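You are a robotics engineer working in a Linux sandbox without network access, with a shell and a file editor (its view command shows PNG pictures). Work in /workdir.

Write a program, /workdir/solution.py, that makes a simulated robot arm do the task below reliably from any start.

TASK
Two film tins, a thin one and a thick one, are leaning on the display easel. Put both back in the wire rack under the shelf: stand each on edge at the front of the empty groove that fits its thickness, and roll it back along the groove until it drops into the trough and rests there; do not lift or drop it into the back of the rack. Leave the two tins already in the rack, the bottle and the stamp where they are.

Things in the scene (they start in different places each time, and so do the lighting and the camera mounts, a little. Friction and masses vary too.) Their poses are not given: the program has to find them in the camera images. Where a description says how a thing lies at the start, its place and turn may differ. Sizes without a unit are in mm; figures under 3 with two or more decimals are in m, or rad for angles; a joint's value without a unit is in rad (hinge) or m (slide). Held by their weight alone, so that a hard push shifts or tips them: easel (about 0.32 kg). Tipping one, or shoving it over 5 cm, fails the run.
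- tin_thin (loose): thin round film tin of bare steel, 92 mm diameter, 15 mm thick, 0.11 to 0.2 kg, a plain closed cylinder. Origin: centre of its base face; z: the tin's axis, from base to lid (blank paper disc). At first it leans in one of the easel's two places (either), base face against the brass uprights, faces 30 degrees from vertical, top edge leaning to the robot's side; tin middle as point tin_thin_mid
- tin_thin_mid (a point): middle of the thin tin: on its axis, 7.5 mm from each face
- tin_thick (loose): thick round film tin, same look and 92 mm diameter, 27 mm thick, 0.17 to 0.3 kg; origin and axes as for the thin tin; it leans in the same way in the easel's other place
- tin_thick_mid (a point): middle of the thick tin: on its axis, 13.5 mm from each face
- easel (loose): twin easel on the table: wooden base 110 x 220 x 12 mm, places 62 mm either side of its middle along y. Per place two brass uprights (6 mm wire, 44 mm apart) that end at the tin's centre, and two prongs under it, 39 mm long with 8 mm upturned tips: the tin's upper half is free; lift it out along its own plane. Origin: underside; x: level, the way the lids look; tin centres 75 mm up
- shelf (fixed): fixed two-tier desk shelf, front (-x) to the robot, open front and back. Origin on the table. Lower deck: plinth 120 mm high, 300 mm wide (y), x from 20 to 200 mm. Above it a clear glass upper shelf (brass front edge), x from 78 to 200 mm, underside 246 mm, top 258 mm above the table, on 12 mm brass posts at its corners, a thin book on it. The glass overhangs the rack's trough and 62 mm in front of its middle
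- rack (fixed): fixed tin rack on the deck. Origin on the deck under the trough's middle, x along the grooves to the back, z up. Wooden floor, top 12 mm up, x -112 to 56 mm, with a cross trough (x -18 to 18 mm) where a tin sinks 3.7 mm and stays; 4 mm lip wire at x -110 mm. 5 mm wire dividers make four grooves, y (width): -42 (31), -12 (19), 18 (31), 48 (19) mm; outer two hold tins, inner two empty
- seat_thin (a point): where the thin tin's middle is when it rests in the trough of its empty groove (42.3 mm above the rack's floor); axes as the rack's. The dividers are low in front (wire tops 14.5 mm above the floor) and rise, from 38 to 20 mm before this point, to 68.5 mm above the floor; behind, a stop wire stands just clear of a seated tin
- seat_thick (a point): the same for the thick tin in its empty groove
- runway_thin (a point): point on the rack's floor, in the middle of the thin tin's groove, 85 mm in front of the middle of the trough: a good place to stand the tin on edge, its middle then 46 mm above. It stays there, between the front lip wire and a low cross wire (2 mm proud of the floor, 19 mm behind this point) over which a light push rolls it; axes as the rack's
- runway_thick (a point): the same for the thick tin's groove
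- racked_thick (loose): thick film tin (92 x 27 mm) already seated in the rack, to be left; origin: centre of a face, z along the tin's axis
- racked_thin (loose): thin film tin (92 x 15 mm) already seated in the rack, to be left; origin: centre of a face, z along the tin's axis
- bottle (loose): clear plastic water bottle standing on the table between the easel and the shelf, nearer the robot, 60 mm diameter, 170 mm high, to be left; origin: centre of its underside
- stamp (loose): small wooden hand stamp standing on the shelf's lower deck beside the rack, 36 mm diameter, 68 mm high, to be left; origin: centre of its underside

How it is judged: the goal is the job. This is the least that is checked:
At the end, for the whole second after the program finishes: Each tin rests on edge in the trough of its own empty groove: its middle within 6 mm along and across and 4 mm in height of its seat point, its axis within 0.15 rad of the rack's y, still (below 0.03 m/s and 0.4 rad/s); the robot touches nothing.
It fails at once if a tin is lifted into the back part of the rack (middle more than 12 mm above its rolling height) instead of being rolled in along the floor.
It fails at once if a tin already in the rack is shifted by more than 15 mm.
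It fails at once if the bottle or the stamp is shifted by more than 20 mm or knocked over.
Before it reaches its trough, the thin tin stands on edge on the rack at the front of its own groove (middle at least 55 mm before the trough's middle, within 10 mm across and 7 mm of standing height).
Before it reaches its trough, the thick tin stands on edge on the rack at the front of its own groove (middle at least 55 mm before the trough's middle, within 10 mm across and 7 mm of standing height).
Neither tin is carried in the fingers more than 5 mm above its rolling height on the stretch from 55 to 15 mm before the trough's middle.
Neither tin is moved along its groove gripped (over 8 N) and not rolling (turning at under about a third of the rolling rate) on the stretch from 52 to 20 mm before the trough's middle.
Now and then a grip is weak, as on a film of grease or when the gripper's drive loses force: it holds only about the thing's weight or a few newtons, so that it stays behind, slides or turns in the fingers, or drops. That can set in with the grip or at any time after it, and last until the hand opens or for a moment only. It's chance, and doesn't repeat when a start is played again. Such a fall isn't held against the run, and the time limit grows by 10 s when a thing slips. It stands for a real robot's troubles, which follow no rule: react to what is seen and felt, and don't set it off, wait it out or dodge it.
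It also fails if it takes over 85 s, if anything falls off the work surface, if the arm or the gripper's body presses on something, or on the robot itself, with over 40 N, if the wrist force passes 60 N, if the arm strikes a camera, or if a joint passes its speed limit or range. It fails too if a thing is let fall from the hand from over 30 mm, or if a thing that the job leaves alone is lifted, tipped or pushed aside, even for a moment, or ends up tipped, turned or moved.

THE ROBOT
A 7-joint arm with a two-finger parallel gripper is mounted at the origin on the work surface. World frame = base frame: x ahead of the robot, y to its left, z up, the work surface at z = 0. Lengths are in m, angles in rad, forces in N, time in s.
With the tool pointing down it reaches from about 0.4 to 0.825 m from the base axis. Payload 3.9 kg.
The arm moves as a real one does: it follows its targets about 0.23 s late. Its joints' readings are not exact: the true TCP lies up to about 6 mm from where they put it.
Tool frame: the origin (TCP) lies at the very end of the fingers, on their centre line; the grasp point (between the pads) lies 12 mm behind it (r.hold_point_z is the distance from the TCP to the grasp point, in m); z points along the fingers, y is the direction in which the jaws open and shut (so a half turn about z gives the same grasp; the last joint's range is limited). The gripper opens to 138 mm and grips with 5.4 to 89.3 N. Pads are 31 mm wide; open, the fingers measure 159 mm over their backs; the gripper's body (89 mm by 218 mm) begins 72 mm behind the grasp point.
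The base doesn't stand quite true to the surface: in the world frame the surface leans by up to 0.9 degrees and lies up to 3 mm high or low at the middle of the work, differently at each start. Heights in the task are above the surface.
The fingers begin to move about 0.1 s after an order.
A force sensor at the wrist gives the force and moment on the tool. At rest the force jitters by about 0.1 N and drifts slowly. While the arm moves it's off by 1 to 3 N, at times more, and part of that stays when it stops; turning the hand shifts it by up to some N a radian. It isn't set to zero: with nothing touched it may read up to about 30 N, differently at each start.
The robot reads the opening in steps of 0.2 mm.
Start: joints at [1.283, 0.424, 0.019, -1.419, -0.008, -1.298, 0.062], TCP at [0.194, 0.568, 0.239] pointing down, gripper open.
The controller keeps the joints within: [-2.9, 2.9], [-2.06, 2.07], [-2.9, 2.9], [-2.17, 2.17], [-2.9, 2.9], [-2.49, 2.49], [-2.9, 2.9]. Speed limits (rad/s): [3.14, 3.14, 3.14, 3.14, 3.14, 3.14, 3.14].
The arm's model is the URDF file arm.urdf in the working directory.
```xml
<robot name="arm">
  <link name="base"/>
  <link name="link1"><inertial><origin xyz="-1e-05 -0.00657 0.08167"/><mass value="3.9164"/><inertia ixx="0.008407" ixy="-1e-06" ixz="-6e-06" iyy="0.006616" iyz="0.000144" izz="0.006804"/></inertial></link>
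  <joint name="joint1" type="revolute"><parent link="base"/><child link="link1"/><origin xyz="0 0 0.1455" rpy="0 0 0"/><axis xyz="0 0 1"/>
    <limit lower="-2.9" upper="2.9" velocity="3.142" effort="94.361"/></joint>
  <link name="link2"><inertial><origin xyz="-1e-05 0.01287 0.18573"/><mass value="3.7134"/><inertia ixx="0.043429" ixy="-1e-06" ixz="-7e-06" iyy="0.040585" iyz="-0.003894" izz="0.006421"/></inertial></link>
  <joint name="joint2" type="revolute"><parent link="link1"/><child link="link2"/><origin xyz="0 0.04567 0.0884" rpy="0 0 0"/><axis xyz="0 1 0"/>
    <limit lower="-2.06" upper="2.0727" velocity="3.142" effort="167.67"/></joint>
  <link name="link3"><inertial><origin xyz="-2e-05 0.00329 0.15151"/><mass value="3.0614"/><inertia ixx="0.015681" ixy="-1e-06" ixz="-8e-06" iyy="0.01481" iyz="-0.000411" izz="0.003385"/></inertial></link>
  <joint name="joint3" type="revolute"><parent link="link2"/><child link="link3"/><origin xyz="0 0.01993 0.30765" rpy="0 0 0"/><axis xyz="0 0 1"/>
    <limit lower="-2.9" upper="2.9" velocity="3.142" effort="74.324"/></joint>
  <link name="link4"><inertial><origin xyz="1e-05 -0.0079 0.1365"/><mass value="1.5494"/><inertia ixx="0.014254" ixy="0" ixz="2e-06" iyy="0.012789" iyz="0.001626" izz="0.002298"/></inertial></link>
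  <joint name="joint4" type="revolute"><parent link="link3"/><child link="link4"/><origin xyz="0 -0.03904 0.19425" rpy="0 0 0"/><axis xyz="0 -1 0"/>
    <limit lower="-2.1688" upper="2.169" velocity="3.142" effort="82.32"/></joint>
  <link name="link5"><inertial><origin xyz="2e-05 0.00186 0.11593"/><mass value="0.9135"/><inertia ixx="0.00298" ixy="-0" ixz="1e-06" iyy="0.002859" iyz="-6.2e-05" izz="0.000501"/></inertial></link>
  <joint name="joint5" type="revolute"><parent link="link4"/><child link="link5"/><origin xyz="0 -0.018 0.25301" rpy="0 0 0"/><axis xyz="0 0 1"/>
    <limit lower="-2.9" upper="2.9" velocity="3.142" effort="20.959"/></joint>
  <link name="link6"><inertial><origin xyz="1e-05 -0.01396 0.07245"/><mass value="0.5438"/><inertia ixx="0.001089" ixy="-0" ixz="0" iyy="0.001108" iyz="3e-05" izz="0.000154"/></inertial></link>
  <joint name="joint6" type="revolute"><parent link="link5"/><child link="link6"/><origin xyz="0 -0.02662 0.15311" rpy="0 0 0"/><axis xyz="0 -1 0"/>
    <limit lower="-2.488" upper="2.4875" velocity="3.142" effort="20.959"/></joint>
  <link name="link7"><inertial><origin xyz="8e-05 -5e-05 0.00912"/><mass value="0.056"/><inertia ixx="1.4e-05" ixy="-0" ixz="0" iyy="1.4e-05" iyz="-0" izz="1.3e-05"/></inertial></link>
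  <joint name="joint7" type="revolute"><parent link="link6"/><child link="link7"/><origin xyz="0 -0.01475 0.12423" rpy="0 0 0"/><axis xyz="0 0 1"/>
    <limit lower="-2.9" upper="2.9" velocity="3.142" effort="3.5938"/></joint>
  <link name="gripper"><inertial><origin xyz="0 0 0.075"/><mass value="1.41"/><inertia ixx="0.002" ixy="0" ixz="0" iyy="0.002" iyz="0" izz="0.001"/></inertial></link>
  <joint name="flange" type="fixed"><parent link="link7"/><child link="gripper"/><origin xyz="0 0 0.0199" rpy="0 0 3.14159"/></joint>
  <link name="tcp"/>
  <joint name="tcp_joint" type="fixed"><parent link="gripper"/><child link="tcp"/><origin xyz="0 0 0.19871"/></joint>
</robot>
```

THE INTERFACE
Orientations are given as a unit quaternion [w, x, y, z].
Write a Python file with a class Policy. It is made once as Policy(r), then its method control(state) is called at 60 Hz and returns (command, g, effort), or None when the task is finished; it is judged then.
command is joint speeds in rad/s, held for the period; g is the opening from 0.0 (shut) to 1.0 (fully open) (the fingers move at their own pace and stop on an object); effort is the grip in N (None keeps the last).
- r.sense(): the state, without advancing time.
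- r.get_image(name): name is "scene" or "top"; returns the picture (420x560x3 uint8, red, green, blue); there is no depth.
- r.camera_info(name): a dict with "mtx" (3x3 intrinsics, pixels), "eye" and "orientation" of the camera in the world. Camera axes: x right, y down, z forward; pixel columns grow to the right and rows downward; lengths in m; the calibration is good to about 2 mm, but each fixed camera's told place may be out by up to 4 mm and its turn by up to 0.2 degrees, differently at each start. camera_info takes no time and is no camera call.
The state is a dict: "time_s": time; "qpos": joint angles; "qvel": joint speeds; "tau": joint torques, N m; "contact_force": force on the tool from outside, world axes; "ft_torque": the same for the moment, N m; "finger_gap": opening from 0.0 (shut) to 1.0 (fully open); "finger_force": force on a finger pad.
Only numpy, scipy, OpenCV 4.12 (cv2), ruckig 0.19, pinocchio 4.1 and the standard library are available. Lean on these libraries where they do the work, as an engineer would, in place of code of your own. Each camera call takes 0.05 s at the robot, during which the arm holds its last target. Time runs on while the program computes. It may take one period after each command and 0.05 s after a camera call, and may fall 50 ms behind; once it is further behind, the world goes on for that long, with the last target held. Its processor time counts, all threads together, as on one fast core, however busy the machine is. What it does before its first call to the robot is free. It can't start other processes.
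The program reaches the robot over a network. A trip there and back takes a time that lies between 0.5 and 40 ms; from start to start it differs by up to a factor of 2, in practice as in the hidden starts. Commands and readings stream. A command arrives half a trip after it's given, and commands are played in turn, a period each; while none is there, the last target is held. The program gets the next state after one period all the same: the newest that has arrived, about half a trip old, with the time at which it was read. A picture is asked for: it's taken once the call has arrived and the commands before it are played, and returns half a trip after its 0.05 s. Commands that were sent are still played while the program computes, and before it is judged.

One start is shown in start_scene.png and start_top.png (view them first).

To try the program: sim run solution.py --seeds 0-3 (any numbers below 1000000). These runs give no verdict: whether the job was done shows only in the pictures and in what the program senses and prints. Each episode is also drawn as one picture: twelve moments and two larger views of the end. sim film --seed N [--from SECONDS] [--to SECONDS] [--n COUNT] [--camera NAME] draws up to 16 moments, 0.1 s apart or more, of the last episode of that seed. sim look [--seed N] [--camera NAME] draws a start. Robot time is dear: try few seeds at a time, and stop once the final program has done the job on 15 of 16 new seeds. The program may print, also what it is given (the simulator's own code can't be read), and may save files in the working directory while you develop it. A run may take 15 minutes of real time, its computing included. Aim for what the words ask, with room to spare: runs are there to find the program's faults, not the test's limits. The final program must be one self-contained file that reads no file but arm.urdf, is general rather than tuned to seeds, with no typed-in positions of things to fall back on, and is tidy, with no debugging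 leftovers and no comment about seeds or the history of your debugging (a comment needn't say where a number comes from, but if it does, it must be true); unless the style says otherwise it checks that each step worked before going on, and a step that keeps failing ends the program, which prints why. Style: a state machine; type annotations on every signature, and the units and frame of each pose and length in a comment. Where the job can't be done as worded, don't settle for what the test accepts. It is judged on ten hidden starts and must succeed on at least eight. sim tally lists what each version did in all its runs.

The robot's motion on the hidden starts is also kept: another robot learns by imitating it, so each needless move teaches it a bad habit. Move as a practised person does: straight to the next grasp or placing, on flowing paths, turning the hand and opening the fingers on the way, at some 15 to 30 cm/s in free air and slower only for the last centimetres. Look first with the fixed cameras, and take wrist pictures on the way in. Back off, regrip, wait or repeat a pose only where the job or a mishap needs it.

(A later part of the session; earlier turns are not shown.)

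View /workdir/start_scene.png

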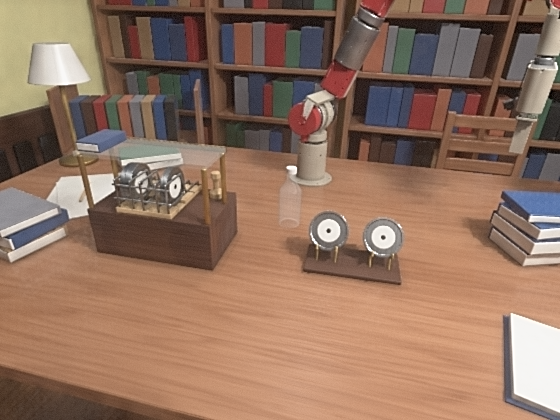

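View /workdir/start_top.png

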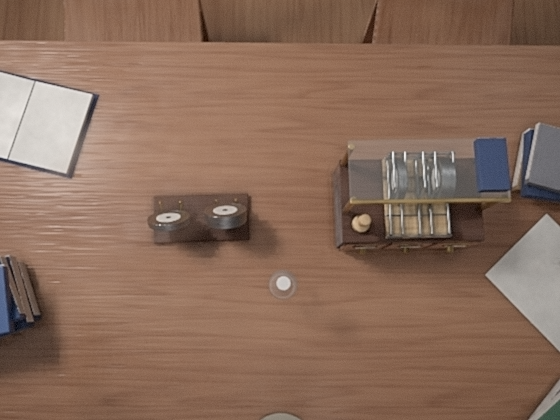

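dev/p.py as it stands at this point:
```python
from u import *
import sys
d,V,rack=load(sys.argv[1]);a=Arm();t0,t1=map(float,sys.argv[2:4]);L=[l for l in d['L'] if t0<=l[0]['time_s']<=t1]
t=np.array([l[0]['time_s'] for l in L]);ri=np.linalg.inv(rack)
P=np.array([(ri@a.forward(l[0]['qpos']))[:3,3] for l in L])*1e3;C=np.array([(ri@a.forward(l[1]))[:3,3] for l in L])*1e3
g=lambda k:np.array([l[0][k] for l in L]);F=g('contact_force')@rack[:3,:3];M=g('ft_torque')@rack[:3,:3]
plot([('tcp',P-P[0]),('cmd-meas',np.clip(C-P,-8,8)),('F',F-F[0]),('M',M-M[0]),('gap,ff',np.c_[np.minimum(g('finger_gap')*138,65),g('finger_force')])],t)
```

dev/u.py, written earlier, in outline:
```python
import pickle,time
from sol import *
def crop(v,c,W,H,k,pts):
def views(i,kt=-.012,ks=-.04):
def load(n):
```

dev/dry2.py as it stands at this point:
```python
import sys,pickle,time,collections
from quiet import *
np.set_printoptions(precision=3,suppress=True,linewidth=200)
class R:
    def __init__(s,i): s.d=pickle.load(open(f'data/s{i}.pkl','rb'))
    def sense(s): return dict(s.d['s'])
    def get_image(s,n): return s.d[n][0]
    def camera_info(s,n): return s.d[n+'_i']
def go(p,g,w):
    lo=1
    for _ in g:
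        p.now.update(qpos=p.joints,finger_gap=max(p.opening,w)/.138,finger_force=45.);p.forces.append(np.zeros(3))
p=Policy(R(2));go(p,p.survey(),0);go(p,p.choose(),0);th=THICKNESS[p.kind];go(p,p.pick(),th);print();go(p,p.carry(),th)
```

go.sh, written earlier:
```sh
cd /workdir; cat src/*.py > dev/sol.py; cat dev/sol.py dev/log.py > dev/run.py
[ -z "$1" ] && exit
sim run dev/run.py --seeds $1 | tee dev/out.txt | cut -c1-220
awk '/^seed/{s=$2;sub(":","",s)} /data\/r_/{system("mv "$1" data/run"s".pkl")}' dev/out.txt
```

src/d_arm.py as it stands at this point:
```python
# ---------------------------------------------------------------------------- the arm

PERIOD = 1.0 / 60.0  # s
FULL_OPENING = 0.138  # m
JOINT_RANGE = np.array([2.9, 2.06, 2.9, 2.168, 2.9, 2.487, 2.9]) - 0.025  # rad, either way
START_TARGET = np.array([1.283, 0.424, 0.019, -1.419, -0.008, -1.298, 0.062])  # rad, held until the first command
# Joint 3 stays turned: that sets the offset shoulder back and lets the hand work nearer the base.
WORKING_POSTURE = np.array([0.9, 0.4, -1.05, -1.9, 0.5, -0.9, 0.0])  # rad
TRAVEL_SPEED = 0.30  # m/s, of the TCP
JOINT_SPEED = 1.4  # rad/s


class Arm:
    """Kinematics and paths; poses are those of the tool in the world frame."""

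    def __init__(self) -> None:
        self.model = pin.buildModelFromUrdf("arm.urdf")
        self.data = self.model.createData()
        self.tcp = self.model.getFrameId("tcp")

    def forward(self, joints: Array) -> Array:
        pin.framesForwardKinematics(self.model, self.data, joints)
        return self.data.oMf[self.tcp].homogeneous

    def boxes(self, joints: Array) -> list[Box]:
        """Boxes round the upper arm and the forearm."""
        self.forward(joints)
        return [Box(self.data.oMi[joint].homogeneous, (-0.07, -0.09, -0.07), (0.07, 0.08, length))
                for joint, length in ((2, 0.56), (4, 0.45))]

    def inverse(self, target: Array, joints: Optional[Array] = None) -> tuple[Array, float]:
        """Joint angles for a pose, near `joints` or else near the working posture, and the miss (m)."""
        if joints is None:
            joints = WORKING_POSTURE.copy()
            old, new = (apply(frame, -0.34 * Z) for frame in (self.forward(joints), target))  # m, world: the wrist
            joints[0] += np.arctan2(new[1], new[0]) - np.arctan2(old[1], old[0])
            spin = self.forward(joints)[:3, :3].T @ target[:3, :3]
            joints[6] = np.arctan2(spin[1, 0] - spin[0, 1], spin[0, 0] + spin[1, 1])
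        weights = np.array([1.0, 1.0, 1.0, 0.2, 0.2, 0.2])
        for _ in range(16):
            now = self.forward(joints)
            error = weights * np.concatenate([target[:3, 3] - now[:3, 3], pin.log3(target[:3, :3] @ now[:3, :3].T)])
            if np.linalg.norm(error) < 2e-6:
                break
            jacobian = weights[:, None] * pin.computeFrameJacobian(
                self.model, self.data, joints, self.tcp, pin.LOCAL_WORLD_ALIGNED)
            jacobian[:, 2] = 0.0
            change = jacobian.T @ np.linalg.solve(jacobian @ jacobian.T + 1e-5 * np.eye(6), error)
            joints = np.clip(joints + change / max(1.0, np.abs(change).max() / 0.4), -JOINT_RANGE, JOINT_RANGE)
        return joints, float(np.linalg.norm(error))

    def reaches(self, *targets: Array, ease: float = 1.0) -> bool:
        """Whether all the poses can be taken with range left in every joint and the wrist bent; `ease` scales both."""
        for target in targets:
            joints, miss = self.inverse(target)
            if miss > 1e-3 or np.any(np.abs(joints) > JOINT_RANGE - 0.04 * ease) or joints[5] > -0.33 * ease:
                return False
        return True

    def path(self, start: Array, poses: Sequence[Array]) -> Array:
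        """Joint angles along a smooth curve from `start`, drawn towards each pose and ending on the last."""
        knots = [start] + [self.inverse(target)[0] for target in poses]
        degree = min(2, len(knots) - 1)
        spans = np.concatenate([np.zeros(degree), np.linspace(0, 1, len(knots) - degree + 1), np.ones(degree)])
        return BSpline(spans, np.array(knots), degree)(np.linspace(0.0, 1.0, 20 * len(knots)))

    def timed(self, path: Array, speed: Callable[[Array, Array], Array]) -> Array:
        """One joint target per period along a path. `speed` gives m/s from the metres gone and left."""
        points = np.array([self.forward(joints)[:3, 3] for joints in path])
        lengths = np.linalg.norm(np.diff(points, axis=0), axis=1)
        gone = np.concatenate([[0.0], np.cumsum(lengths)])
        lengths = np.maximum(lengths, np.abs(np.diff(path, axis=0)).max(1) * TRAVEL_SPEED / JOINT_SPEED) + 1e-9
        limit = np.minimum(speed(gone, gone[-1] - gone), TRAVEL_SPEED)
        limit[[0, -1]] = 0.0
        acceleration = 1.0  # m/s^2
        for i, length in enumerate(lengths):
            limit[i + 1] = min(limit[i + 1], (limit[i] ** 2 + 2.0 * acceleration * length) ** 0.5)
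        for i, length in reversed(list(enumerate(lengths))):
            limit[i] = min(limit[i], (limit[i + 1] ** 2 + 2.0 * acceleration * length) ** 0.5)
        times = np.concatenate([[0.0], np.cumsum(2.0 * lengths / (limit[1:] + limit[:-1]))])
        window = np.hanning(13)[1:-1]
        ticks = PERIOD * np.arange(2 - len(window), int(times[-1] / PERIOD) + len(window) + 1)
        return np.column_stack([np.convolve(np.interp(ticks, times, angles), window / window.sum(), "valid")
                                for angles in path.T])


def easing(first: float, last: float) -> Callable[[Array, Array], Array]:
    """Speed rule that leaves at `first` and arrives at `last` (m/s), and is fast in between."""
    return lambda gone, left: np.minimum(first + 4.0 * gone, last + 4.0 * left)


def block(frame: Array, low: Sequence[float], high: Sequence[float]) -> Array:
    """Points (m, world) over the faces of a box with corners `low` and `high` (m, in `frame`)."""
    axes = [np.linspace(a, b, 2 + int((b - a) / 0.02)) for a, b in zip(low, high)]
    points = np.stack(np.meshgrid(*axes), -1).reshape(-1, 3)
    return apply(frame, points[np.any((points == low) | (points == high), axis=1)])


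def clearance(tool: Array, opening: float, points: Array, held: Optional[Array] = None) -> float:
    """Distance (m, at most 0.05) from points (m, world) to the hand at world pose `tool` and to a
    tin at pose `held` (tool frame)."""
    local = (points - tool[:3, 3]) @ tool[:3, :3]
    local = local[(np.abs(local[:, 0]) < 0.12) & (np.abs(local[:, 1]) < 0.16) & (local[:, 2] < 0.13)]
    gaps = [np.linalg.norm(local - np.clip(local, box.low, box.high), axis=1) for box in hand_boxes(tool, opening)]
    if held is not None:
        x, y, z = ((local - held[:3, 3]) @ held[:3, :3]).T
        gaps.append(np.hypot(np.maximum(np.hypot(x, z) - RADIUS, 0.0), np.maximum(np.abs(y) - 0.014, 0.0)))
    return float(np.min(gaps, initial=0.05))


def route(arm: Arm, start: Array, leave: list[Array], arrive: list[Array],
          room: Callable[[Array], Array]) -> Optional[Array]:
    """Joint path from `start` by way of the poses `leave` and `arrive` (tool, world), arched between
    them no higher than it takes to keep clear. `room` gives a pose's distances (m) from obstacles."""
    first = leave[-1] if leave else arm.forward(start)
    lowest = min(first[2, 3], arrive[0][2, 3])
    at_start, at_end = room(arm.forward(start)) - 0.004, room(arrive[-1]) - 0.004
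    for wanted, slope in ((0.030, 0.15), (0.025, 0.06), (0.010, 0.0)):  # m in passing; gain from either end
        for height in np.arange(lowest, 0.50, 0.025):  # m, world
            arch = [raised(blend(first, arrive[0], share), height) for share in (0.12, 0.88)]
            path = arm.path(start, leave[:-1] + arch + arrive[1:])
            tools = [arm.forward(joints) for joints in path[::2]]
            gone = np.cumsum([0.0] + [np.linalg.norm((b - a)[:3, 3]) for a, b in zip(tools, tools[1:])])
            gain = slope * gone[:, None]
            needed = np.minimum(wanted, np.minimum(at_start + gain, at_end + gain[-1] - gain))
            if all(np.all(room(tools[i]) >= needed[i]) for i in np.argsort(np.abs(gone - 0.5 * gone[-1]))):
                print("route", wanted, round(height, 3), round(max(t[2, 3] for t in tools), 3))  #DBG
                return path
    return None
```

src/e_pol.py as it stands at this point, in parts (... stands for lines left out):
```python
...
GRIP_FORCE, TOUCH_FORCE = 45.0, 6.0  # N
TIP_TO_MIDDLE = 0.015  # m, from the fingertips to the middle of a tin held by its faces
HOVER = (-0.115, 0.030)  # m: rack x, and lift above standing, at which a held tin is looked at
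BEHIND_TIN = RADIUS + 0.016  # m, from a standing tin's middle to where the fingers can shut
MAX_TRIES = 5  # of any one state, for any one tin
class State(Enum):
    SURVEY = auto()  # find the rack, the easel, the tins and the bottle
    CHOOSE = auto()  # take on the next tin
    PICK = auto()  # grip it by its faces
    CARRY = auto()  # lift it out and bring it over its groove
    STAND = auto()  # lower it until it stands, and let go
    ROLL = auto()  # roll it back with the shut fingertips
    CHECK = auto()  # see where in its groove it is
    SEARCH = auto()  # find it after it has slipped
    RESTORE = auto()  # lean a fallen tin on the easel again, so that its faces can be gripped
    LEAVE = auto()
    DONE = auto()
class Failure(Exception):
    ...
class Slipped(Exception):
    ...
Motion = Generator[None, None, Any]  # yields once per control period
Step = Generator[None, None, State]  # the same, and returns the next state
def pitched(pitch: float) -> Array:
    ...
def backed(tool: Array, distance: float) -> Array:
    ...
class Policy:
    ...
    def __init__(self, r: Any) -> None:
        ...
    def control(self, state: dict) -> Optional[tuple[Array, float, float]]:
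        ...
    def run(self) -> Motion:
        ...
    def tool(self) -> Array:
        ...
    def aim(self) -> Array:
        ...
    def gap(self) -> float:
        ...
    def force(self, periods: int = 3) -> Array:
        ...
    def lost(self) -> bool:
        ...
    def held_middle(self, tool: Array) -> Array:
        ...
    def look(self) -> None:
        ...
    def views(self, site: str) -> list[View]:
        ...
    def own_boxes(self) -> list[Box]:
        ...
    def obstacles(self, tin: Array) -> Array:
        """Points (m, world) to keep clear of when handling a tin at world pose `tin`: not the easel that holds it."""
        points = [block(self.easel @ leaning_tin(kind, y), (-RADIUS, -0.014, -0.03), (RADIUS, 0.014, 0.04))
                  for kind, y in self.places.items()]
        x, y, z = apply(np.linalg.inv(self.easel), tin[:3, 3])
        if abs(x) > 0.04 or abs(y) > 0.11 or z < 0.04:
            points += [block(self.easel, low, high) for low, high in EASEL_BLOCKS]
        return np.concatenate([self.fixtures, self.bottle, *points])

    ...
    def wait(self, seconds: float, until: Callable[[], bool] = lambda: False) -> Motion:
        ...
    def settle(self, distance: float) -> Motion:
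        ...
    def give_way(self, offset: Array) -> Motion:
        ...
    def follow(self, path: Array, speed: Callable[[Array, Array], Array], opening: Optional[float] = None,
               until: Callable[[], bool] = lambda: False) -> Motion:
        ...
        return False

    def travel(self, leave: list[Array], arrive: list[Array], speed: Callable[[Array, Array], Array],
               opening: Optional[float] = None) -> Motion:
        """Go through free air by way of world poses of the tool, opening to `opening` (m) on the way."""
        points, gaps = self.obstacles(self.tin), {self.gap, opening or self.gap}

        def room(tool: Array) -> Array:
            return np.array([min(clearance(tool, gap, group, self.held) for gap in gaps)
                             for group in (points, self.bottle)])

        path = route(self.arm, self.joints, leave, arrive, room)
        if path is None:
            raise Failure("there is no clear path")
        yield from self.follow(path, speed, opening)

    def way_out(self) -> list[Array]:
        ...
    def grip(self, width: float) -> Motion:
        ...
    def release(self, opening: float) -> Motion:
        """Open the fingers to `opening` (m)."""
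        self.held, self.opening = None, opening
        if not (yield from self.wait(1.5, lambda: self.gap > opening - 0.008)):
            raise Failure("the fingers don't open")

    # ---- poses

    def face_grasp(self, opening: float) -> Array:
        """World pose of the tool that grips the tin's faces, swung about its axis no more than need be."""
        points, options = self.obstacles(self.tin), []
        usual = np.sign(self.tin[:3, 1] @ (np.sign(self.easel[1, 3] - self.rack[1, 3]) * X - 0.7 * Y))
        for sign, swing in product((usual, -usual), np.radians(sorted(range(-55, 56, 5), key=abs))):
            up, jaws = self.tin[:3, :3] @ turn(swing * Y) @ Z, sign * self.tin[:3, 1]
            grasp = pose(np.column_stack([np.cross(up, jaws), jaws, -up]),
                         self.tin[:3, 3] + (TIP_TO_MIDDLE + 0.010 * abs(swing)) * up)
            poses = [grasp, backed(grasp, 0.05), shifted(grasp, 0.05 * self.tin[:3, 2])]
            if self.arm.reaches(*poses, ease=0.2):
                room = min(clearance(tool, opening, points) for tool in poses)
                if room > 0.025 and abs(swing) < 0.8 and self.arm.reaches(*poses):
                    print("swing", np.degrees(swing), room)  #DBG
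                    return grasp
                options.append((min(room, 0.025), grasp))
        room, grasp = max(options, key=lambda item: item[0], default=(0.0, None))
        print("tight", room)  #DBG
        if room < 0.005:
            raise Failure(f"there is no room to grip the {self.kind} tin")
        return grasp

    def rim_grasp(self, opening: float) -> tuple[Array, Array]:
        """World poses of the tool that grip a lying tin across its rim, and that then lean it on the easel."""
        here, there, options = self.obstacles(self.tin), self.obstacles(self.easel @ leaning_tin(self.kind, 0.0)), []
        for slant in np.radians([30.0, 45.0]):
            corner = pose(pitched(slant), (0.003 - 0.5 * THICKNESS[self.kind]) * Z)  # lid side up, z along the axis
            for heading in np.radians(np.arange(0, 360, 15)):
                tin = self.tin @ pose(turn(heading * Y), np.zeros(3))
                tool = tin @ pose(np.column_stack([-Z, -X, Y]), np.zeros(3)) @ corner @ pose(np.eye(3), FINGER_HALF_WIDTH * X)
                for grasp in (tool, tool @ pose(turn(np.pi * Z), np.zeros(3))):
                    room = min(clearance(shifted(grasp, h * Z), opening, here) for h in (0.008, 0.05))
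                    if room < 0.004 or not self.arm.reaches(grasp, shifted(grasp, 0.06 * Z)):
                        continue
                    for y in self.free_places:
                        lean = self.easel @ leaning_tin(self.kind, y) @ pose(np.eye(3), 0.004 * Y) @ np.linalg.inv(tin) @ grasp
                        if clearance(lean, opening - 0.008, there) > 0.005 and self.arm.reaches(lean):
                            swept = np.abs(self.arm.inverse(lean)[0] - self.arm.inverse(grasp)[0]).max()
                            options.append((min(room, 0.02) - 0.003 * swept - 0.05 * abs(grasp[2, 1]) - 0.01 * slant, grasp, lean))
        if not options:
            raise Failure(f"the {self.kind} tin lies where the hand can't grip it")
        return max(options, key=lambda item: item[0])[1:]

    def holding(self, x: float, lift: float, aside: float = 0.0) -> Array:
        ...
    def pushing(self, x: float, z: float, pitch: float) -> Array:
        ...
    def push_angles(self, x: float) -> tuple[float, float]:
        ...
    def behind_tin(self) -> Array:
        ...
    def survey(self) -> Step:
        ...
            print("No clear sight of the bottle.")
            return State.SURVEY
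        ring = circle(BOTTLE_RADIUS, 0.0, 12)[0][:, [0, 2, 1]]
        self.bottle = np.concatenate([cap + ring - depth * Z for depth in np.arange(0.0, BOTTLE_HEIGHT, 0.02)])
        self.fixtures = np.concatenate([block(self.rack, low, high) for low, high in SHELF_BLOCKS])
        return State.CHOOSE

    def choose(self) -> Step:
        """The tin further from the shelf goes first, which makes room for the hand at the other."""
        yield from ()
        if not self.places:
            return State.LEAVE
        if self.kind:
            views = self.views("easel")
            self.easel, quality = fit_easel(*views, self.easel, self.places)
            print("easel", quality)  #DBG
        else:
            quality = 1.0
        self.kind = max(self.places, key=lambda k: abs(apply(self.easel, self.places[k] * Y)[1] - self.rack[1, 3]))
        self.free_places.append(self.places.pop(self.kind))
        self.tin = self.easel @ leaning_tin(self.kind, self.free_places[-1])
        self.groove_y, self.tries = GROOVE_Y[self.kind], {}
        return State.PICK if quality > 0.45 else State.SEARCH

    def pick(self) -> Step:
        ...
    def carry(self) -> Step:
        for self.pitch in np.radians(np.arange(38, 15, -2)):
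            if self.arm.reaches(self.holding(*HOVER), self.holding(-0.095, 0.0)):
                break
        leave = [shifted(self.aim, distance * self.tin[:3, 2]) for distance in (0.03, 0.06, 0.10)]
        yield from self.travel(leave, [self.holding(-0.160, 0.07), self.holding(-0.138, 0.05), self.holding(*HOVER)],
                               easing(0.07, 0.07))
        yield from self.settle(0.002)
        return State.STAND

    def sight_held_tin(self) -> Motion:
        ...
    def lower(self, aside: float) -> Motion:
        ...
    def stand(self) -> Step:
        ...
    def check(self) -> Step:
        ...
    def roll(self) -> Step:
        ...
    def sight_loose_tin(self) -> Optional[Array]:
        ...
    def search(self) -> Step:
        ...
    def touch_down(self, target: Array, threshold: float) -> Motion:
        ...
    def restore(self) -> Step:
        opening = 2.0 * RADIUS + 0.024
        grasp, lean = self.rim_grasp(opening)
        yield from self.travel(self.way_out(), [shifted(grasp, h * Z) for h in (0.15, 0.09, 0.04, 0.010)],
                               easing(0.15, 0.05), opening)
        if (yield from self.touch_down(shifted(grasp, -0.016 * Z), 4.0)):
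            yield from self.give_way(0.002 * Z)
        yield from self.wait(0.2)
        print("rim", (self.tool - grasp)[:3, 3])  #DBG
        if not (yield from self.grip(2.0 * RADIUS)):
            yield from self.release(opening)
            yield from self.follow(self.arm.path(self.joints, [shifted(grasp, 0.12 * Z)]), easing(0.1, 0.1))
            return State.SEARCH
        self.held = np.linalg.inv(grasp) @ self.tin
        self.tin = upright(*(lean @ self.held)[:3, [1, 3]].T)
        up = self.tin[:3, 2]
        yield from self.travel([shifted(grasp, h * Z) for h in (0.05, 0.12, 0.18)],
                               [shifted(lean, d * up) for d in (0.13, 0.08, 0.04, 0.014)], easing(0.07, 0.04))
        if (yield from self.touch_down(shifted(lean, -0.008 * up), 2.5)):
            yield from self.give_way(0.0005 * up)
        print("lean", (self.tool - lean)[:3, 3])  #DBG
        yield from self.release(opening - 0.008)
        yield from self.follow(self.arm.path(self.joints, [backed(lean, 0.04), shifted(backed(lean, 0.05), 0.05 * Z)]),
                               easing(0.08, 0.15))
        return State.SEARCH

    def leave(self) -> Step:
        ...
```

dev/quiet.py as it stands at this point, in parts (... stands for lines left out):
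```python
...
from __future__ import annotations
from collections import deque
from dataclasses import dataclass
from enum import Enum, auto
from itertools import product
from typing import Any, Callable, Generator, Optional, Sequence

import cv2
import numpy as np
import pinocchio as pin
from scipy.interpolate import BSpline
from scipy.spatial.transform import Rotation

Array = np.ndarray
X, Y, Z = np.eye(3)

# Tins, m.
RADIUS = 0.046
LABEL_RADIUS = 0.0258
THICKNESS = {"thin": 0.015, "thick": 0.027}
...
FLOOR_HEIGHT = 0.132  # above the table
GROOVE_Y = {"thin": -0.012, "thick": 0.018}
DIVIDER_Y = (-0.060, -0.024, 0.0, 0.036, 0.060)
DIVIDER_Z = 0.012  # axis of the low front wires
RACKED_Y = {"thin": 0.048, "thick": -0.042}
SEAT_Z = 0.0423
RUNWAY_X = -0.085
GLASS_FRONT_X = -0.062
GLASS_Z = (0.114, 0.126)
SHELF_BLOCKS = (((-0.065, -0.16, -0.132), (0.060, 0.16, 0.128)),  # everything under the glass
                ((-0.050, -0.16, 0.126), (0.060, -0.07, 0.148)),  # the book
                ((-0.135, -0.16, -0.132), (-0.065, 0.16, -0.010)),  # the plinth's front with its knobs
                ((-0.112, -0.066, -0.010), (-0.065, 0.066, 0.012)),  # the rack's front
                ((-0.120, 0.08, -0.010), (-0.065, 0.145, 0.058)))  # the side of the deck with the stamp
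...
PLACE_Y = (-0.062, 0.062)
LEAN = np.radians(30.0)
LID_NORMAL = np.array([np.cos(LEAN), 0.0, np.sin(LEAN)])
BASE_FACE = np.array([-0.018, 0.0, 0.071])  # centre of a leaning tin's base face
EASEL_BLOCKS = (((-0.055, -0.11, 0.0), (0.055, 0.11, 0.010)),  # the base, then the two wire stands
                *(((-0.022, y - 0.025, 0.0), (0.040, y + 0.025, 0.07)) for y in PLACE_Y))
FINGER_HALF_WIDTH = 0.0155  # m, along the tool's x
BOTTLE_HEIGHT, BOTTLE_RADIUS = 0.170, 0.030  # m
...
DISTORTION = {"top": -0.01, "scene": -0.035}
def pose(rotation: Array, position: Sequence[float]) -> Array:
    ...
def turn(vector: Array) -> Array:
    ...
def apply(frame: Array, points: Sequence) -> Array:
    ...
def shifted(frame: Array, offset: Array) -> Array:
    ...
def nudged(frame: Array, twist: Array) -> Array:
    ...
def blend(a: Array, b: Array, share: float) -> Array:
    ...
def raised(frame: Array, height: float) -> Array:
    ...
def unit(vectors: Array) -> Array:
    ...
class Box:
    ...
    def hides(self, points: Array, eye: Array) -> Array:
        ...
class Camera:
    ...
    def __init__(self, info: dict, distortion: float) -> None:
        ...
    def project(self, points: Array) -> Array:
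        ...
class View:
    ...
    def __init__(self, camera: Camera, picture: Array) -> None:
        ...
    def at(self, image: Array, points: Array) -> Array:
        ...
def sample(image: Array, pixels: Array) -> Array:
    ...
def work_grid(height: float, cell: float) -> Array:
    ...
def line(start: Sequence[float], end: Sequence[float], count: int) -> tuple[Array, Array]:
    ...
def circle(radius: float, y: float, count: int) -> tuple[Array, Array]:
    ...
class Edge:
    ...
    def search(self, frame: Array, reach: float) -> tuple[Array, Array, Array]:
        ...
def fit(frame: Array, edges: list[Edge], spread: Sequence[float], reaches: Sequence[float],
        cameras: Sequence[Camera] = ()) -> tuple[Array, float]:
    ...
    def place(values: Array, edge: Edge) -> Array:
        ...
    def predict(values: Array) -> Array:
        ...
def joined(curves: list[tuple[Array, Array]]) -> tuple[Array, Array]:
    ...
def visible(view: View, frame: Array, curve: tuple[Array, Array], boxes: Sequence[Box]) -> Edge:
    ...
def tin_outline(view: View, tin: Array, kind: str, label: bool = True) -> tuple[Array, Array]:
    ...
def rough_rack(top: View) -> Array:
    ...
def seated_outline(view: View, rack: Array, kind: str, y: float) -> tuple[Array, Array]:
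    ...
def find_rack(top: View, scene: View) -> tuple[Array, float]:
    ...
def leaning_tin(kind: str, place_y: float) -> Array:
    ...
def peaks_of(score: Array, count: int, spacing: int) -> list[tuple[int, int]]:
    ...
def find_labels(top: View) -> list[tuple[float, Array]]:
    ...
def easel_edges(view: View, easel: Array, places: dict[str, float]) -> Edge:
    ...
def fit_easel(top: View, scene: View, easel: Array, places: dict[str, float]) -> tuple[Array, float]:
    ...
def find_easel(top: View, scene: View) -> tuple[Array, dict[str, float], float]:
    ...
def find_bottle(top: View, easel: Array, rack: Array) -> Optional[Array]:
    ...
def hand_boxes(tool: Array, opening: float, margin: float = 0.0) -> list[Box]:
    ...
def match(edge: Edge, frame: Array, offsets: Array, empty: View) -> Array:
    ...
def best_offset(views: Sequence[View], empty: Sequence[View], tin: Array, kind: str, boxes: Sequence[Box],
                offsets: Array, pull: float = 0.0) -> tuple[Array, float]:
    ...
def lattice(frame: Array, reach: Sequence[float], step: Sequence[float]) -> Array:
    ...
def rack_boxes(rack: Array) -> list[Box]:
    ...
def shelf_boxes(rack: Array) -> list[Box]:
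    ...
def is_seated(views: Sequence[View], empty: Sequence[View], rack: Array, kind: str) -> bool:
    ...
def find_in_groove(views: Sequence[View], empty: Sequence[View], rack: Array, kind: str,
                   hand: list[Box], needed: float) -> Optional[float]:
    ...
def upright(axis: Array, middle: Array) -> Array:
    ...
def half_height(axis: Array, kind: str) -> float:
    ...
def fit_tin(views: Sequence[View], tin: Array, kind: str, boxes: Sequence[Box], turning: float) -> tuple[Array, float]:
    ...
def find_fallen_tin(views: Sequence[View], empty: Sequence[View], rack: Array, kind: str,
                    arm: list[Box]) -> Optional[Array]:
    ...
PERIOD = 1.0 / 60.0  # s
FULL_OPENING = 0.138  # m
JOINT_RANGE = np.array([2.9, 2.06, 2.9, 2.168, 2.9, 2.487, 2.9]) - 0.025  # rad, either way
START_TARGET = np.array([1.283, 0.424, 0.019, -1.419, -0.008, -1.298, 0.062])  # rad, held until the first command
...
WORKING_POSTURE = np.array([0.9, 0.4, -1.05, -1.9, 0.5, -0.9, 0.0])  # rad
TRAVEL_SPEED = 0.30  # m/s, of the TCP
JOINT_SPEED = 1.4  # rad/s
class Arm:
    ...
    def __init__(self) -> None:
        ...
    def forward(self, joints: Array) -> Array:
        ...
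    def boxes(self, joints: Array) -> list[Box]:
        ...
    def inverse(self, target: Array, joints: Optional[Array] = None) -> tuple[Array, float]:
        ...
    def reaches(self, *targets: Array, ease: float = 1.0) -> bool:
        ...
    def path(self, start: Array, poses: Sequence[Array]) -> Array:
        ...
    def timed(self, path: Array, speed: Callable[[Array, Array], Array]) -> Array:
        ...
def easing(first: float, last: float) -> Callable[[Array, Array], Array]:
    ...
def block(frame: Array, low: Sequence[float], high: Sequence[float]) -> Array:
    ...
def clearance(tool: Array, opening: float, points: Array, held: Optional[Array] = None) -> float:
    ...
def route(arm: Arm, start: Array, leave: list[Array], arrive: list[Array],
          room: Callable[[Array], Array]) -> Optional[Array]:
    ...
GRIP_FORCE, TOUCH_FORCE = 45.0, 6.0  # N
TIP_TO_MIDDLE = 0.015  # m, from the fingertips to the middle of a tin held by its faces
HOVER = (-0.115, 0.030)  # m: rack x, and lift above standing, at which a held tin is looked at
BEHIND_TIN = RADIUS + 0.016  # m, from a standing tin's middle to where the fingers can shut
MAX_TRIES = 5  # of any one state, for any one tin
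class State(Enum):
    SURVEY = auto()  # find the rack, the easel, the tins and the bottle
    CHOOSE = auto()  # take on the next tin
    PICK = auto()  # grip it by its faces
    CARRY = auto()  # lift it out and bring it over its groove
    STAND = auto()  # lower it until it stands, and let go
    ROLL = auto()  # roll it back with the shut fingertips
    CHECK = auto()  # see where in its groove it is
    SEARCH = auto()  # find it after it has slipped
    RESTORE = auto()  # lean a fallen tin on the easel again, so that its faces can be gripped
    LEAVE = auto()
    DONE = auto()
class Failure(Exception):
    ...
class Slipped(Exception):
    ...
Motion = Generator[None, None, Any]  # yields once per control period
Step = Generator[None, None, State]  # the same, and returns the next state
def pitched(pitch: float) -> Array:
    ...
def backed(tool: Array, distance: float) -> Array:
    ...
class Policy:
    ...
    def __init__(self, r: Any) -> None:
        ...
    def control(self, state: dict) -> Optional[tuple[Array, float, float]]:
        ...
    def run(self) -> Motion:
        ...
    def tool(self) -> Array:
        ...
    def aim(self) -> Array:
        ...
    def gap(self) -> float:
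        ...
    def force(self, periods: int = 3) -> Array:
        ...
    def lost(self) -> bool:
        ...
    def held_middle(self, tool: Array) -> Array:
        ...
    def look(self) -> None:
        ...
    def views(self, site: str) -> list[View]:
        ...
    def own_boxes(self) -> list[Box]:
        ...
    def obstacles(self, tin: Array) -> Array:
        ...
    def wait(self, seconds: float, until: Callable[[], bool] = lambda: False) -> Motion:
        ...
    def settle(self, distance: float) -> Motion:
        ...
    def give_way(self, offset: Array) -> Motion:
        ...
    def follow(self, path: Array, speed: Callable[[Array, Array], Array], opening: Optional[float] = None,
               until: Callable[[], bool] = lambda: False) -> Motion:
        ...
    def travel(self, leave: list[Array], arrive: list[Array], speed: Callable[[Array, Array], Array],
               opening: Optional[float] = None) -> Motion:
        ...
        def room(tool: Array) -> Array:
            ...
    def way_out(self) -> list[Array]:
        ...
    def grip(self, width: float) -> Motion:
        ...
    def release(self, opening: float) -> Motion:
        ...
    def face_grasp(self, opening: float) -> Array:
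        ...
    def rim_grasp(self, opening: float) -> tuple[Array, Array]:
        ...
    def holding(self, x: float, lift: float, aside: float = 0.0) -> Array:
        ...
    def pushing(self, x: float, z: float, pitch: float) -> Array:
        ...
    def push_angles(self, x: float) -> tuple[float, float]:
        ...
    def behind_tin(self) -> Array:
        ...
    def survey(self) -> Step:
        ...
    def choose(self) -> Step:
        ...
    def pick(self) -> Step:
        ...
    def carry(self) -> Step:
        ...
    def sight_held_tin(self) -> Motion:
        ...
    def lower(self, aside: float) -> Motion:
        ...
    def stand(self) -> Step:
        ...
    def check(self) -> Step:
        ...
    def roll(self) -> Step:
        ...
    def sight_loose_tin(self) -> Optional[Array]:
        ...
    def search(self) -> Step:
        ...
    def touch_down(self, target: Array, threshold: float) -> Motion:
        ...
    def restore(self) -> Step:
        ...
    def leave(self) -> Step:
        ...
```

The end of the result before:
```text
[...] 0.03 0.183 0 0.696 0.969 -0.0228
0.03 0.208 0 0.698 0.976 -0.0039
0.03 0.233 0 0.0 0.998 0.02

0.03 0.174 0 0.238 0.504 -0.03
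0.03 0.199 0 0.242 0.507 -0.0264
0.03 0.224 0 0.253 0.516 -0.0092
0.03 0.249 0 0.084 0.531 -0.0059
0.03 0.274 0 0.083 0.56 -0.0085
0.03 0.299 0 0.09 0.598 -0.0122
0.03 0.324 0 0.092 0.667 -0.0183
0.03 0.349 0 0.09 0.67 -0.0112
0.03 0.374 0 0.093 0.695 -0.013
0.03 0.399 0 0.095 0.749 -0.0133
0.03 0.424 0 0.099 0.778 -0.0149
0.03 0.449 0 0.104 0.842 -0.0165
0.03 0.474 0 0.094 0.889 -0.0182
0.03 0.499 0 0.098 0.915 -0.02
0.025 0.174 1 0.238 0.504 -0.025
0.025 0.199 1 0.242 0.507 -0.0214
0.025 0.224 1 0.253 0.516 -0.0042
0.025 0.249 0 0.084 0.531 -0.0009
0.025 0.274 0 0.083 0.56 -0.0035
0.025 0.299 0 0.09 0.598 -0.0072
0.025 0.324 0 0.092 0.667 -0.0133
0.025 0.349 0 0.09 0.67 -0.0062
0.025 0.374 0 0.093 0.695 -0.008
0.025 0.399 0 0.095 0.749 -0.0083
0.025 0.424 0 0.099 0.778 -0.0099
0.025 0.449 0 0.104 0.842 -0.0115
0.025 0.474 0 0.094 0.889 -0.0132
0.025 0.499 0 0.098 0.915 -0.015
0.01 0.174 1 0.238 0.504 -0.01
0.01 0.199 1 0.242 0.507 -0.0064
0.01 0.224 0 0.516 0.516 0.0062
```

```bash
cd /workdir; sim film --seed 1 --from 11 --to 17 --n 12 --camera scene; python3 dev/p.py 1 9 17; cat > dev/x.py <<'E'
from u import *
d,V,rack=load(1);I=[d['I'][0]]+[i for i in d['I'] if 16<i['t']<16.2 or i['state']=='CHECK'][:3:2]
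cv2.imwrite('pics/a.png',np.hstack([np.vstack([crop(v,np.array([.54,.23,.05]),130,90,4,[]) for v in V(i)]) for i in I])[...,::-1])
E
python3 dev/x.py
```

View /workdir/pics/a.png

```text
picture: /workdir/pics/part_0_1.png
```

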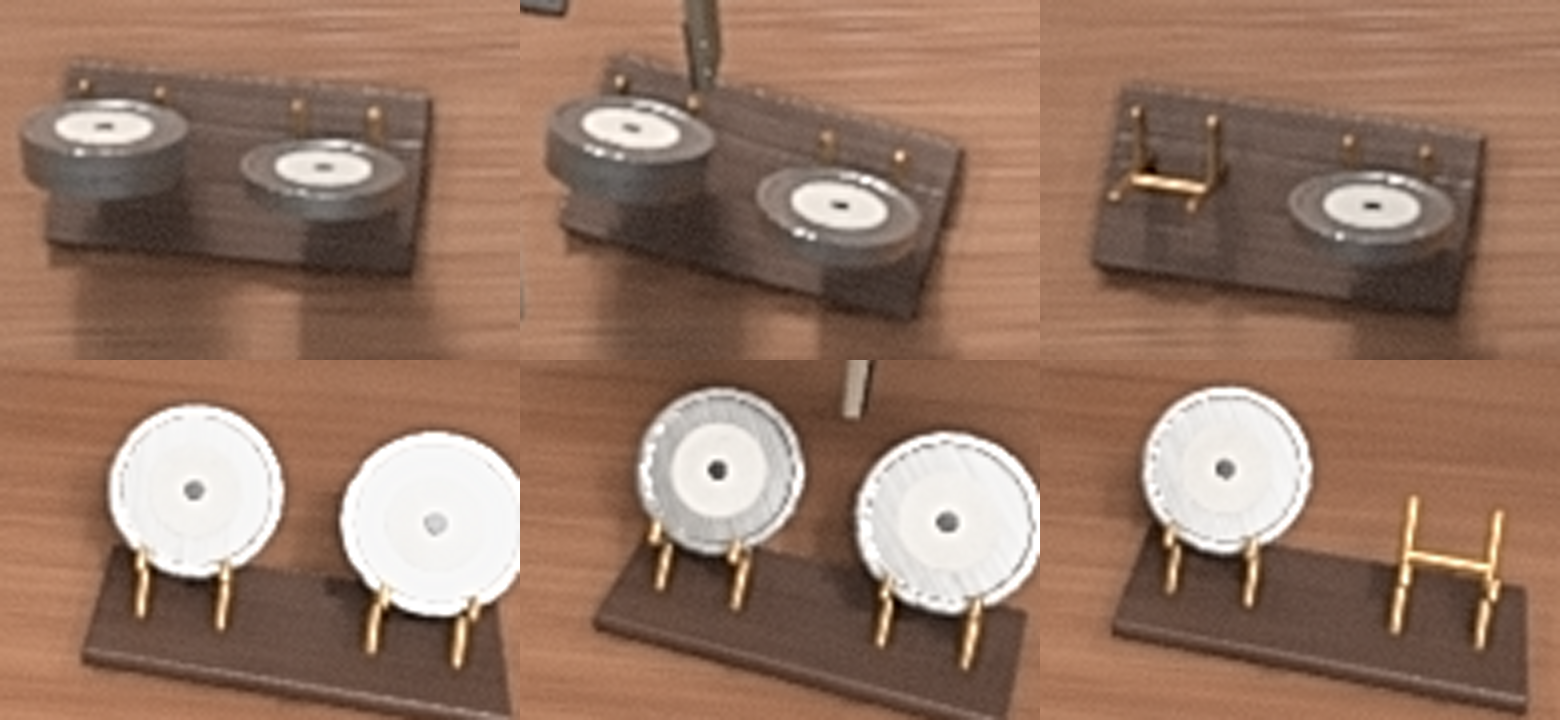

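```bash
cd /workdir; python3 - <<'E'
s=open('src/d_arm.py').read()
a=s.index("    for wanted, slope in");b=s.index("\n",a)
s=s[:a]+'''    # Room wanted in passing (m), and how fast it must grow from what there is at either end.
    for wanted, slope in (((0.025, 0.030), 0.15), ((0.016, 0.030), 0.06), ((0.010, 0.015), 0.0)):'''+s[b:]
s=s.replace("`room` gives a pose's distances (m) from obstacles.","`room` gives a pose's distances (m) from the\n    furniture and from the bottle.")
open('src/d_arm.py','w').write(s)
s=open('src/e_pol.py').read()
s=s.replace('''        if abs(x) > 0.04 or abs(y) > 0.11 or z < 0.04:
            points += [block(self.easel, low, high) for low, high in EASEL_BLOCKS]
''','''        points += [block(self.easel, low, high) for low, high in EASEL_BLOCKS
                   if abs(x) > 0.04 or z < 0.04 or not low[1] - 0.02 < y < high[1] + 0.02]
''').replace("not the easel that holds it","not what it rests on")
s=s.replace("(0.13, 0.08, 0.04, 0.014)","(0.15, 0.11, 0.07, 0.04, 0.014)").replace("(0.03, 0.06, 0.10)]","(0.035, 0.07, 0.11)]")
a=s.index("        if self.kind:\n");b=s.index("        self.kind = max(")
s=s[:a]+"        seen = not self.kind or self.sight_easel()\n"+s[b:]
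s=s.replace("State.PICK if quality > 0.45","State.PICK if seen")
s=s.replace("    def choose(",'''    def sight_easel(self) -> bool:
        """Follow the easel, in the last pictures, by the tin still on it; returns whether it was seen."""
        views, best, start = self.views("easel"), 0.42, None
        for x, y in product((0.0, -0.016, 0.016), repeat=2):  # m, world
            guess = shifted(self.easel, x * X + y * Y)
            quality = fit_easel(*views, guess, self.places)[1]
            if quality > best:
                best, start = quality, guess
            if best > 0.52:
                break
        print("easel", best, x, y)  #DBG
        easel, _ = fit_easel(*views, self.easel if start is None else start, self.places)
        if start is not None:
            self.easel = easel
        return start is not None

    def choose(''')
s=s.replace("        grasp, lean = self.rim_grasp(opening)\n","        if self.places:\n            self.sight_easel()\n        grasp, lean = self.rim_grasp(opening)\n")
open('src/e_pol.py','w').write(s)
E
echo 'DROP={314856:44,312541:999,320441:46};BIAS=0.005' > dev/f1.py; sh dev/go.sh 2-4 "dev/fault.py dev/f1.py" | grep -v 'groove \[\|seat \|route (0.025'
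```

```text
seed 2: stopped at 31.20 s: the arm or the gripper's body pressed on something with over 40 N (arm forearm on shelf_c6) (31.2 s, 2.99 s of it while the program computed)
  : {'wrist_N': 9.94, 'joint_speed': 0.52}
  printed:
    survey 0.69 0.69 [0.6428 0.1735 0.1324] [ 0.5337 -0.1676  0.0005] [ 0.398 -0.024  0.17 ]
    swing 0.0 0.05
    The thin tin slipped from the fingers in CARRY.
    6.6 SEARCH
    on easel 0.28581915669378616 [ 0.5204 -0.2167  0.0814] [ 0.8486 -0.1731  0.4999]
    on easel 0.3013030869426466 [ 0.5107 -0.2412  0.0843] [ 0.8534 -0.1545  0.4978]
    fallen 0.064846165 0.4643906354904175 0.5722684999405849 [ 0.4147 -0.1711  0.0057] [0. 0. 1.]
    on easel 0.2767905819163146 [ 0.5089 -0.2442  0.0826] [ 0.8468 -0.1593  0.5075]
    fallen 0.064550236 0.43927067518234253 0.593565961784214 [ 0.4147 -0.1711  0.0056] [0. 0. 1.]
    easel 0.6786510929538354 0.0 0.0
    route (0.01, 0.015) 0.159 0.33
    10.0 RESTORE
    rim [ 0.0001  0.0005 -0.0066]
    route (0.01, 0.015) 0.189 0.19
    lean [ 0.0015 -0.0012 -0.0047]
    19.9 SEARCH
    on easel 0.42778663839045794 [ 0.512  -0.2267  0.0735] [ 0.8501 -0.1637  0.5005]
    on easel 0.4710743504438311 [ 0.5113 -0.2271  0.0716] [ 0.8413 -0.1779  0.5104]
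    on easel 0.47664958869077595 [ 0.5119 -0.2272  0.072 ] [ 0.848  -0.1698  0.5021]
    swing 0.0 0.05
    No firm grip on the thin tin: 0 mm, 0 N.
    27.9 SEARCH
    on easel 0.3511193336538527 [ 0.5176 -0.2302  0.0704] [ 0.8498 -0.1585  0.5027]
    fallen 0.05722572 0.6529783010482788 0.6599611777170273 [ 0.6286 -0.24    0.0143] [0. 0. 1.]
    on easel 0.3398576529048879 [ 0.518  -0.2317  0.0698] [ 0.8508 -0.1612  0.5001]
    fallen 0.057376623 0.6457021236419678 0.6669998598286131 [ 0.6287 -0.24    0.0147] [0. 0. 1.]
    easel 0.6252049911630562 0.0 0.0
    28.2 RESTORE
seed 3: ran (30.3 s, 1.44 s of it while the program computed)
  : {'wrist_N': 7.77, 'joint_speed': 0.61}
  printed:
    survey 0.74 0.59 [ 0.6004 -0.1874  0.1294] [ 0.5058  0.2191 -0.0003] [0.386 0.014 0.17 ]
    swing 0.0 0.05
    seen [-3.  -0.8  5. ] 0.47
    touch [-0.4957 -1.6257  0.2786] [-0.674   0.104   3.1964]
    easel 0.6257054251963916 0.0 0.0
    swing -10.0 0.05
    route (0.016, 0.03) 0.362 0.354
    The thick tin slipped from the fingers in CARRY.
    21.1 SEARCH
    on easel 0.27444294169701533 [0.5042 0.2577 0.0878] [ 0.8452 -0.0901  0.5267]
    on easel 0.2710740822870526 [0.5042 0.2573 0.0878] [ 0.8454 -0.0905  0.5263]
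    on easel 0.2934080793565871 [0.5039 0.257  0.0897] [ 0.8456 -0.0886  0.5265]
    fallen 0.065453194 0.640047550201416 0.8496121585074532 [ 0.3225 -0.1102  0.0059] [0. 0. 1.]
    on easel 0.27620217261564844 [0.5044 0.2573 0.0881] [ 0.8444 -0.0914  0.5278]
    fallen 0.06547228 0.6419408917427063 0.844616756582646 [ 0.3225 -0.1101  0.006 ] [0. 0. 1.]
    Stopped in RESTORE: the thick tin lies where the hand can't grip it.
    28.8 RESTORE
seed 4: ran (47.23 s, 1.13 s of it while the program computed)
  : {'wrist_N': 18.28, 'joint_speed': 0.46}
  printed:
    survey 0.75 0.63 [0.6373 0.1703 0.1333] [ 0.5458 -0.2636  0.0038] [0.44 0.02 0.17]
    swing 0.0 0.05
    The thin tin slipped from the fingers in CARRY.
    6.7 SEARCH
    on easel 0.2694990823383606 [ 0.5141 -0.3351  0.0826] [ 0.8402 -0.1935  0.5066]
    on easel 0.28386649822485444 [ 0.5258 -0.3302  0.0903] [ 0.838  -0.195   0.5096]
    fallen 0.06486084 0.5250661969184875 0.6299242559750577 [ 0.4203 -0.2278  0.0082] [0. 0. 1.]
    on easel 0.2735495166731474 [ 0.5238 -0.3355  0.0886] [ 0.8375 -0.197   0.5097]
    fallen 0.06461172 0.5150232315063477 0.6123532451859869 [ 0.4202 -0.2276  0.0084] [0. 0. 1.]
    easel 0.6036644937748114 0.0 0.0
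    9.3 RESTORE
    rim [ 0.0001  0.0006 -0.0027]
    route (0.016, 0.03) 0.192 0.196
    lean [-0.0015  0.0008  0.0018]
    18.0 SEARCH
    on easel 0.6517956570732276 [ 0.5131 -0.3226  0.0777] [ 0.8238 -0.229   0.5185]
    on easel 0.6504638928578397 [ 0.5135 -0.3223  0.078 ] [ 0.8216 -0.2263  0.5233]
    swing 0.0 0.05
    seen [-12.   -2.8  -3. ] 0.57
    touch [-1.2346 -0.4987  1.1707] [-1.5776 -1.2466  3.4158]
    easel 0.595954577884494 0.0 0.0
    swing 0.0 0.05
    seen [-9.  -2.4 -1. ] 0.55
    touch [-19.7997   0.5187  13.9121] [-0.5489 -0.7836  7.0927]
    seen [-1.   5.2  0. ] 0.55
    touch [-0.0053  0.4256 -0.1789] [-0.3337 -0.4853  3.3434]
    Both tins rest in the trough.
3 run
```

```bash
cd /workdir; python3 - <<'E'
s=open('src/d_arm.py').read()
s=s.replace("    def inverse(",'''    def forearm_room(self, joints: Array, points: Array) -> float:
        """Distance (m) from the forearm to points (m, world)."""
        self.forward(joints)
        elbow, wrist = self.data.oMi[4].translation, self.data.oMi[6].translation
        span, points = wrist - elbow, points - elbow
        nearest = np.clip(points @ span / (span @ span), 0.0, 1.0)[:, None] * span
        return float(np.sqrt(((points - nearest) ** 2).sum(1).min(initial=1.0))) - 0.06

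    def inverse(''',1)
s=s.replace("`room` gives a pose's distances (m) from the\n    furniture and from the bottle.","For given joint angles, `room` gives the distances\n    (m) from the furniture, from the bottle and from the tin that is to be gripped.")
s=s.replace("(((0.025, 0.030), 0.15), ((0.016, 0.030), 0.06), ((0.010, 0.015), 0.0))","(((0.025, 0.030, 0.012), 0.15), ((0.016, 0.030, 0.012), 0.06), ((0.012, 0.015, 0.010), 0.0))")
s=s.replace("room(arm.forward(start)) - 0.004, room(arrive[-1]) - 0.004","room(start) - 0.004, room(arm.inverse(arrive[-1])[0]) - 0.004").replace("room(tools[i])","room(path[2 * i])")
open('src/d_arm.py','w').write(s)
s=open('src/e_pol.py').read()
a=s.index("\n        def room(tool");b=s.index("        path = route(")
s=s[:a]+'''        half = 0.5 * THICKNESS[self.kind]
        faces = [circle(radius, y, 16)[0] for radius in (0.014, 0.030, RADIUS) for y in (-half, half)]
        tin = apply(self.tin, np.concatenate(faces)) if opening else np.zeros((0, 3))

        def room(joints: Array) -> Array:
            tool = self.arm.forward(joints)
            return np.array([min(self.arm.forearm_room(joints, group), *(clearance(tool, g, group, self.held) for g in gaps))
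                             for group in (points, self.bottle, tin)])

'''+s[b:]
s=s.replace("opening to `opening` (m) on the way.","opening to `opening` (m) if it is to grip the tin.")
s=s.replace("    def face_grasp(",'''    def room_at(self, tool: Array, opening: float, points: Array) -> float:
        """Distance (m) from points (m, world) to the forearm and the empty hand, at world pose `tool`."""
        return min(clearance(tool, opening, points), self.arm.forearm_room(self.arm.inverse(tool)[0], points))

    def face_grasp(''')
s=s.replace("min(clearance(tool, opening, points) for tool in poses)","min(self.room_at(tool, opening, points) for tool in poses)").replace("min(clearance(shifted(grasp, h * Z)","min(self.room_at(shifted(grasp, h * Z)").replace("if clearance(lean,","if self.room_at(lean,")
open('src/e_pol.py','w').write(s)
E
sh dev/go.sh; grep -v '#DBG' dev/sol.py | sed 's/^                return path/                LOG.append((wanted[0],max(t[2,3] for t in tools),path));return path/; s/^Array = np.ndarray/&;LOG=[]/' > dev/quiet.py
sed '/^rng=/,$d' dev/dry.py > dev/dry2.py; cat >> dev/dry2.py <<'E'
rng=np.random.default_rng(2);C=collections.Counter();H=[];FR=[];TT=[]
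p0=Policy(R(0));go(p0,p0.survey(),0);b0=p0.bottle-p0.bottle.mean(0)*[1,1,0]
for i in range(120):
    p=Policy(R(0));sd=rng.choice([-1,1]);U=rng.uniform
    p.rack=pose(turn(U(-.14,.14)*Z),[U(.56,.70),-sd*U(.14,.25),.132]);p.easel=pose(turn(U(-.4,.4)*Z),[U(.465,.57),sd*U(.16,.27),0])
    b=np.array([U(.37,.445),U(-.055,.055),0]);p.bottle=b0+b;p.fixtures=np.concatenate([block(p.rack,l,h) for l,h in SHELF_BLOCKS]);p.places=dict(zip(rng.permutation(['thin','thick']),PLACE_Y))
    try:
        for k in range(2):
            p.kind='';go(p,p.choose(),0);th=THICKNESS[p.kind];st='pick%d'%k;go(p,p.pick(),th);st='carry%d'%k;t0=time.process_time();g=p.carry();next(g);TT.append(time.process_time()-t0);go(p,g,th)
            p.held=None;p.opening=0;p.joints=p.arm.inverse(p.pushing(-.048,.075,.65))[0];go(p,p.wait(.1),0)
        C['ok']+=1
    except Failure as f: C[st+str(f)]+=1;print(st,f,p.rack[:2,3],p.easel[:2,3],p.easel[1,0].round(2),b)
    for w,h,path in LOG: C[w]+=1;H.append(h);FR.append(min(p.arm.forearm_room(q,p.fixtures) for q in path[::5]))
    LOG.clear()
print(C,np.percentile(H,[50,90,100]),np.percentile(FR,[0,5,50]),np.percentile(TT,[50,90,100]))
E
OMP_NUM_THREADS=1 python3 dev/dry2.py
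```

```text
carry0 there is no clear path [ 0.575 -0.162] [0.536 0.253] 0.3 [ 0.418 -0.01   0.   ]
carry0 there is no clear path [ 0.569 -0.16 ] [0.535 0.259] -0.03 [0.435 0.032 0.   ]
carry0 there is no clear path [ 0.573 -0.161] [0.504 0.189] 0.26 [0.372 0.019 0.   ]
carry1 there is no clear path [0.69  0.197] [ 0.481 -0.177] -0.08 [ 0.401 -0.005  0.   ]
carry1 there is no clear path [0.698 0.238] [ 0.514 -0.183] -0.11 [ 0.444 -0.022  0.   ]
Counter({0.025: 358, 'ok': 115, 0.016: 90, 0.012: 21, 'carry0there is no clear path': 3, 'carry1there is no clear path': 2}) [0.265 0.353 0.482] [0.163 0.224 0.289] [0.04  0.156 0.315]
```

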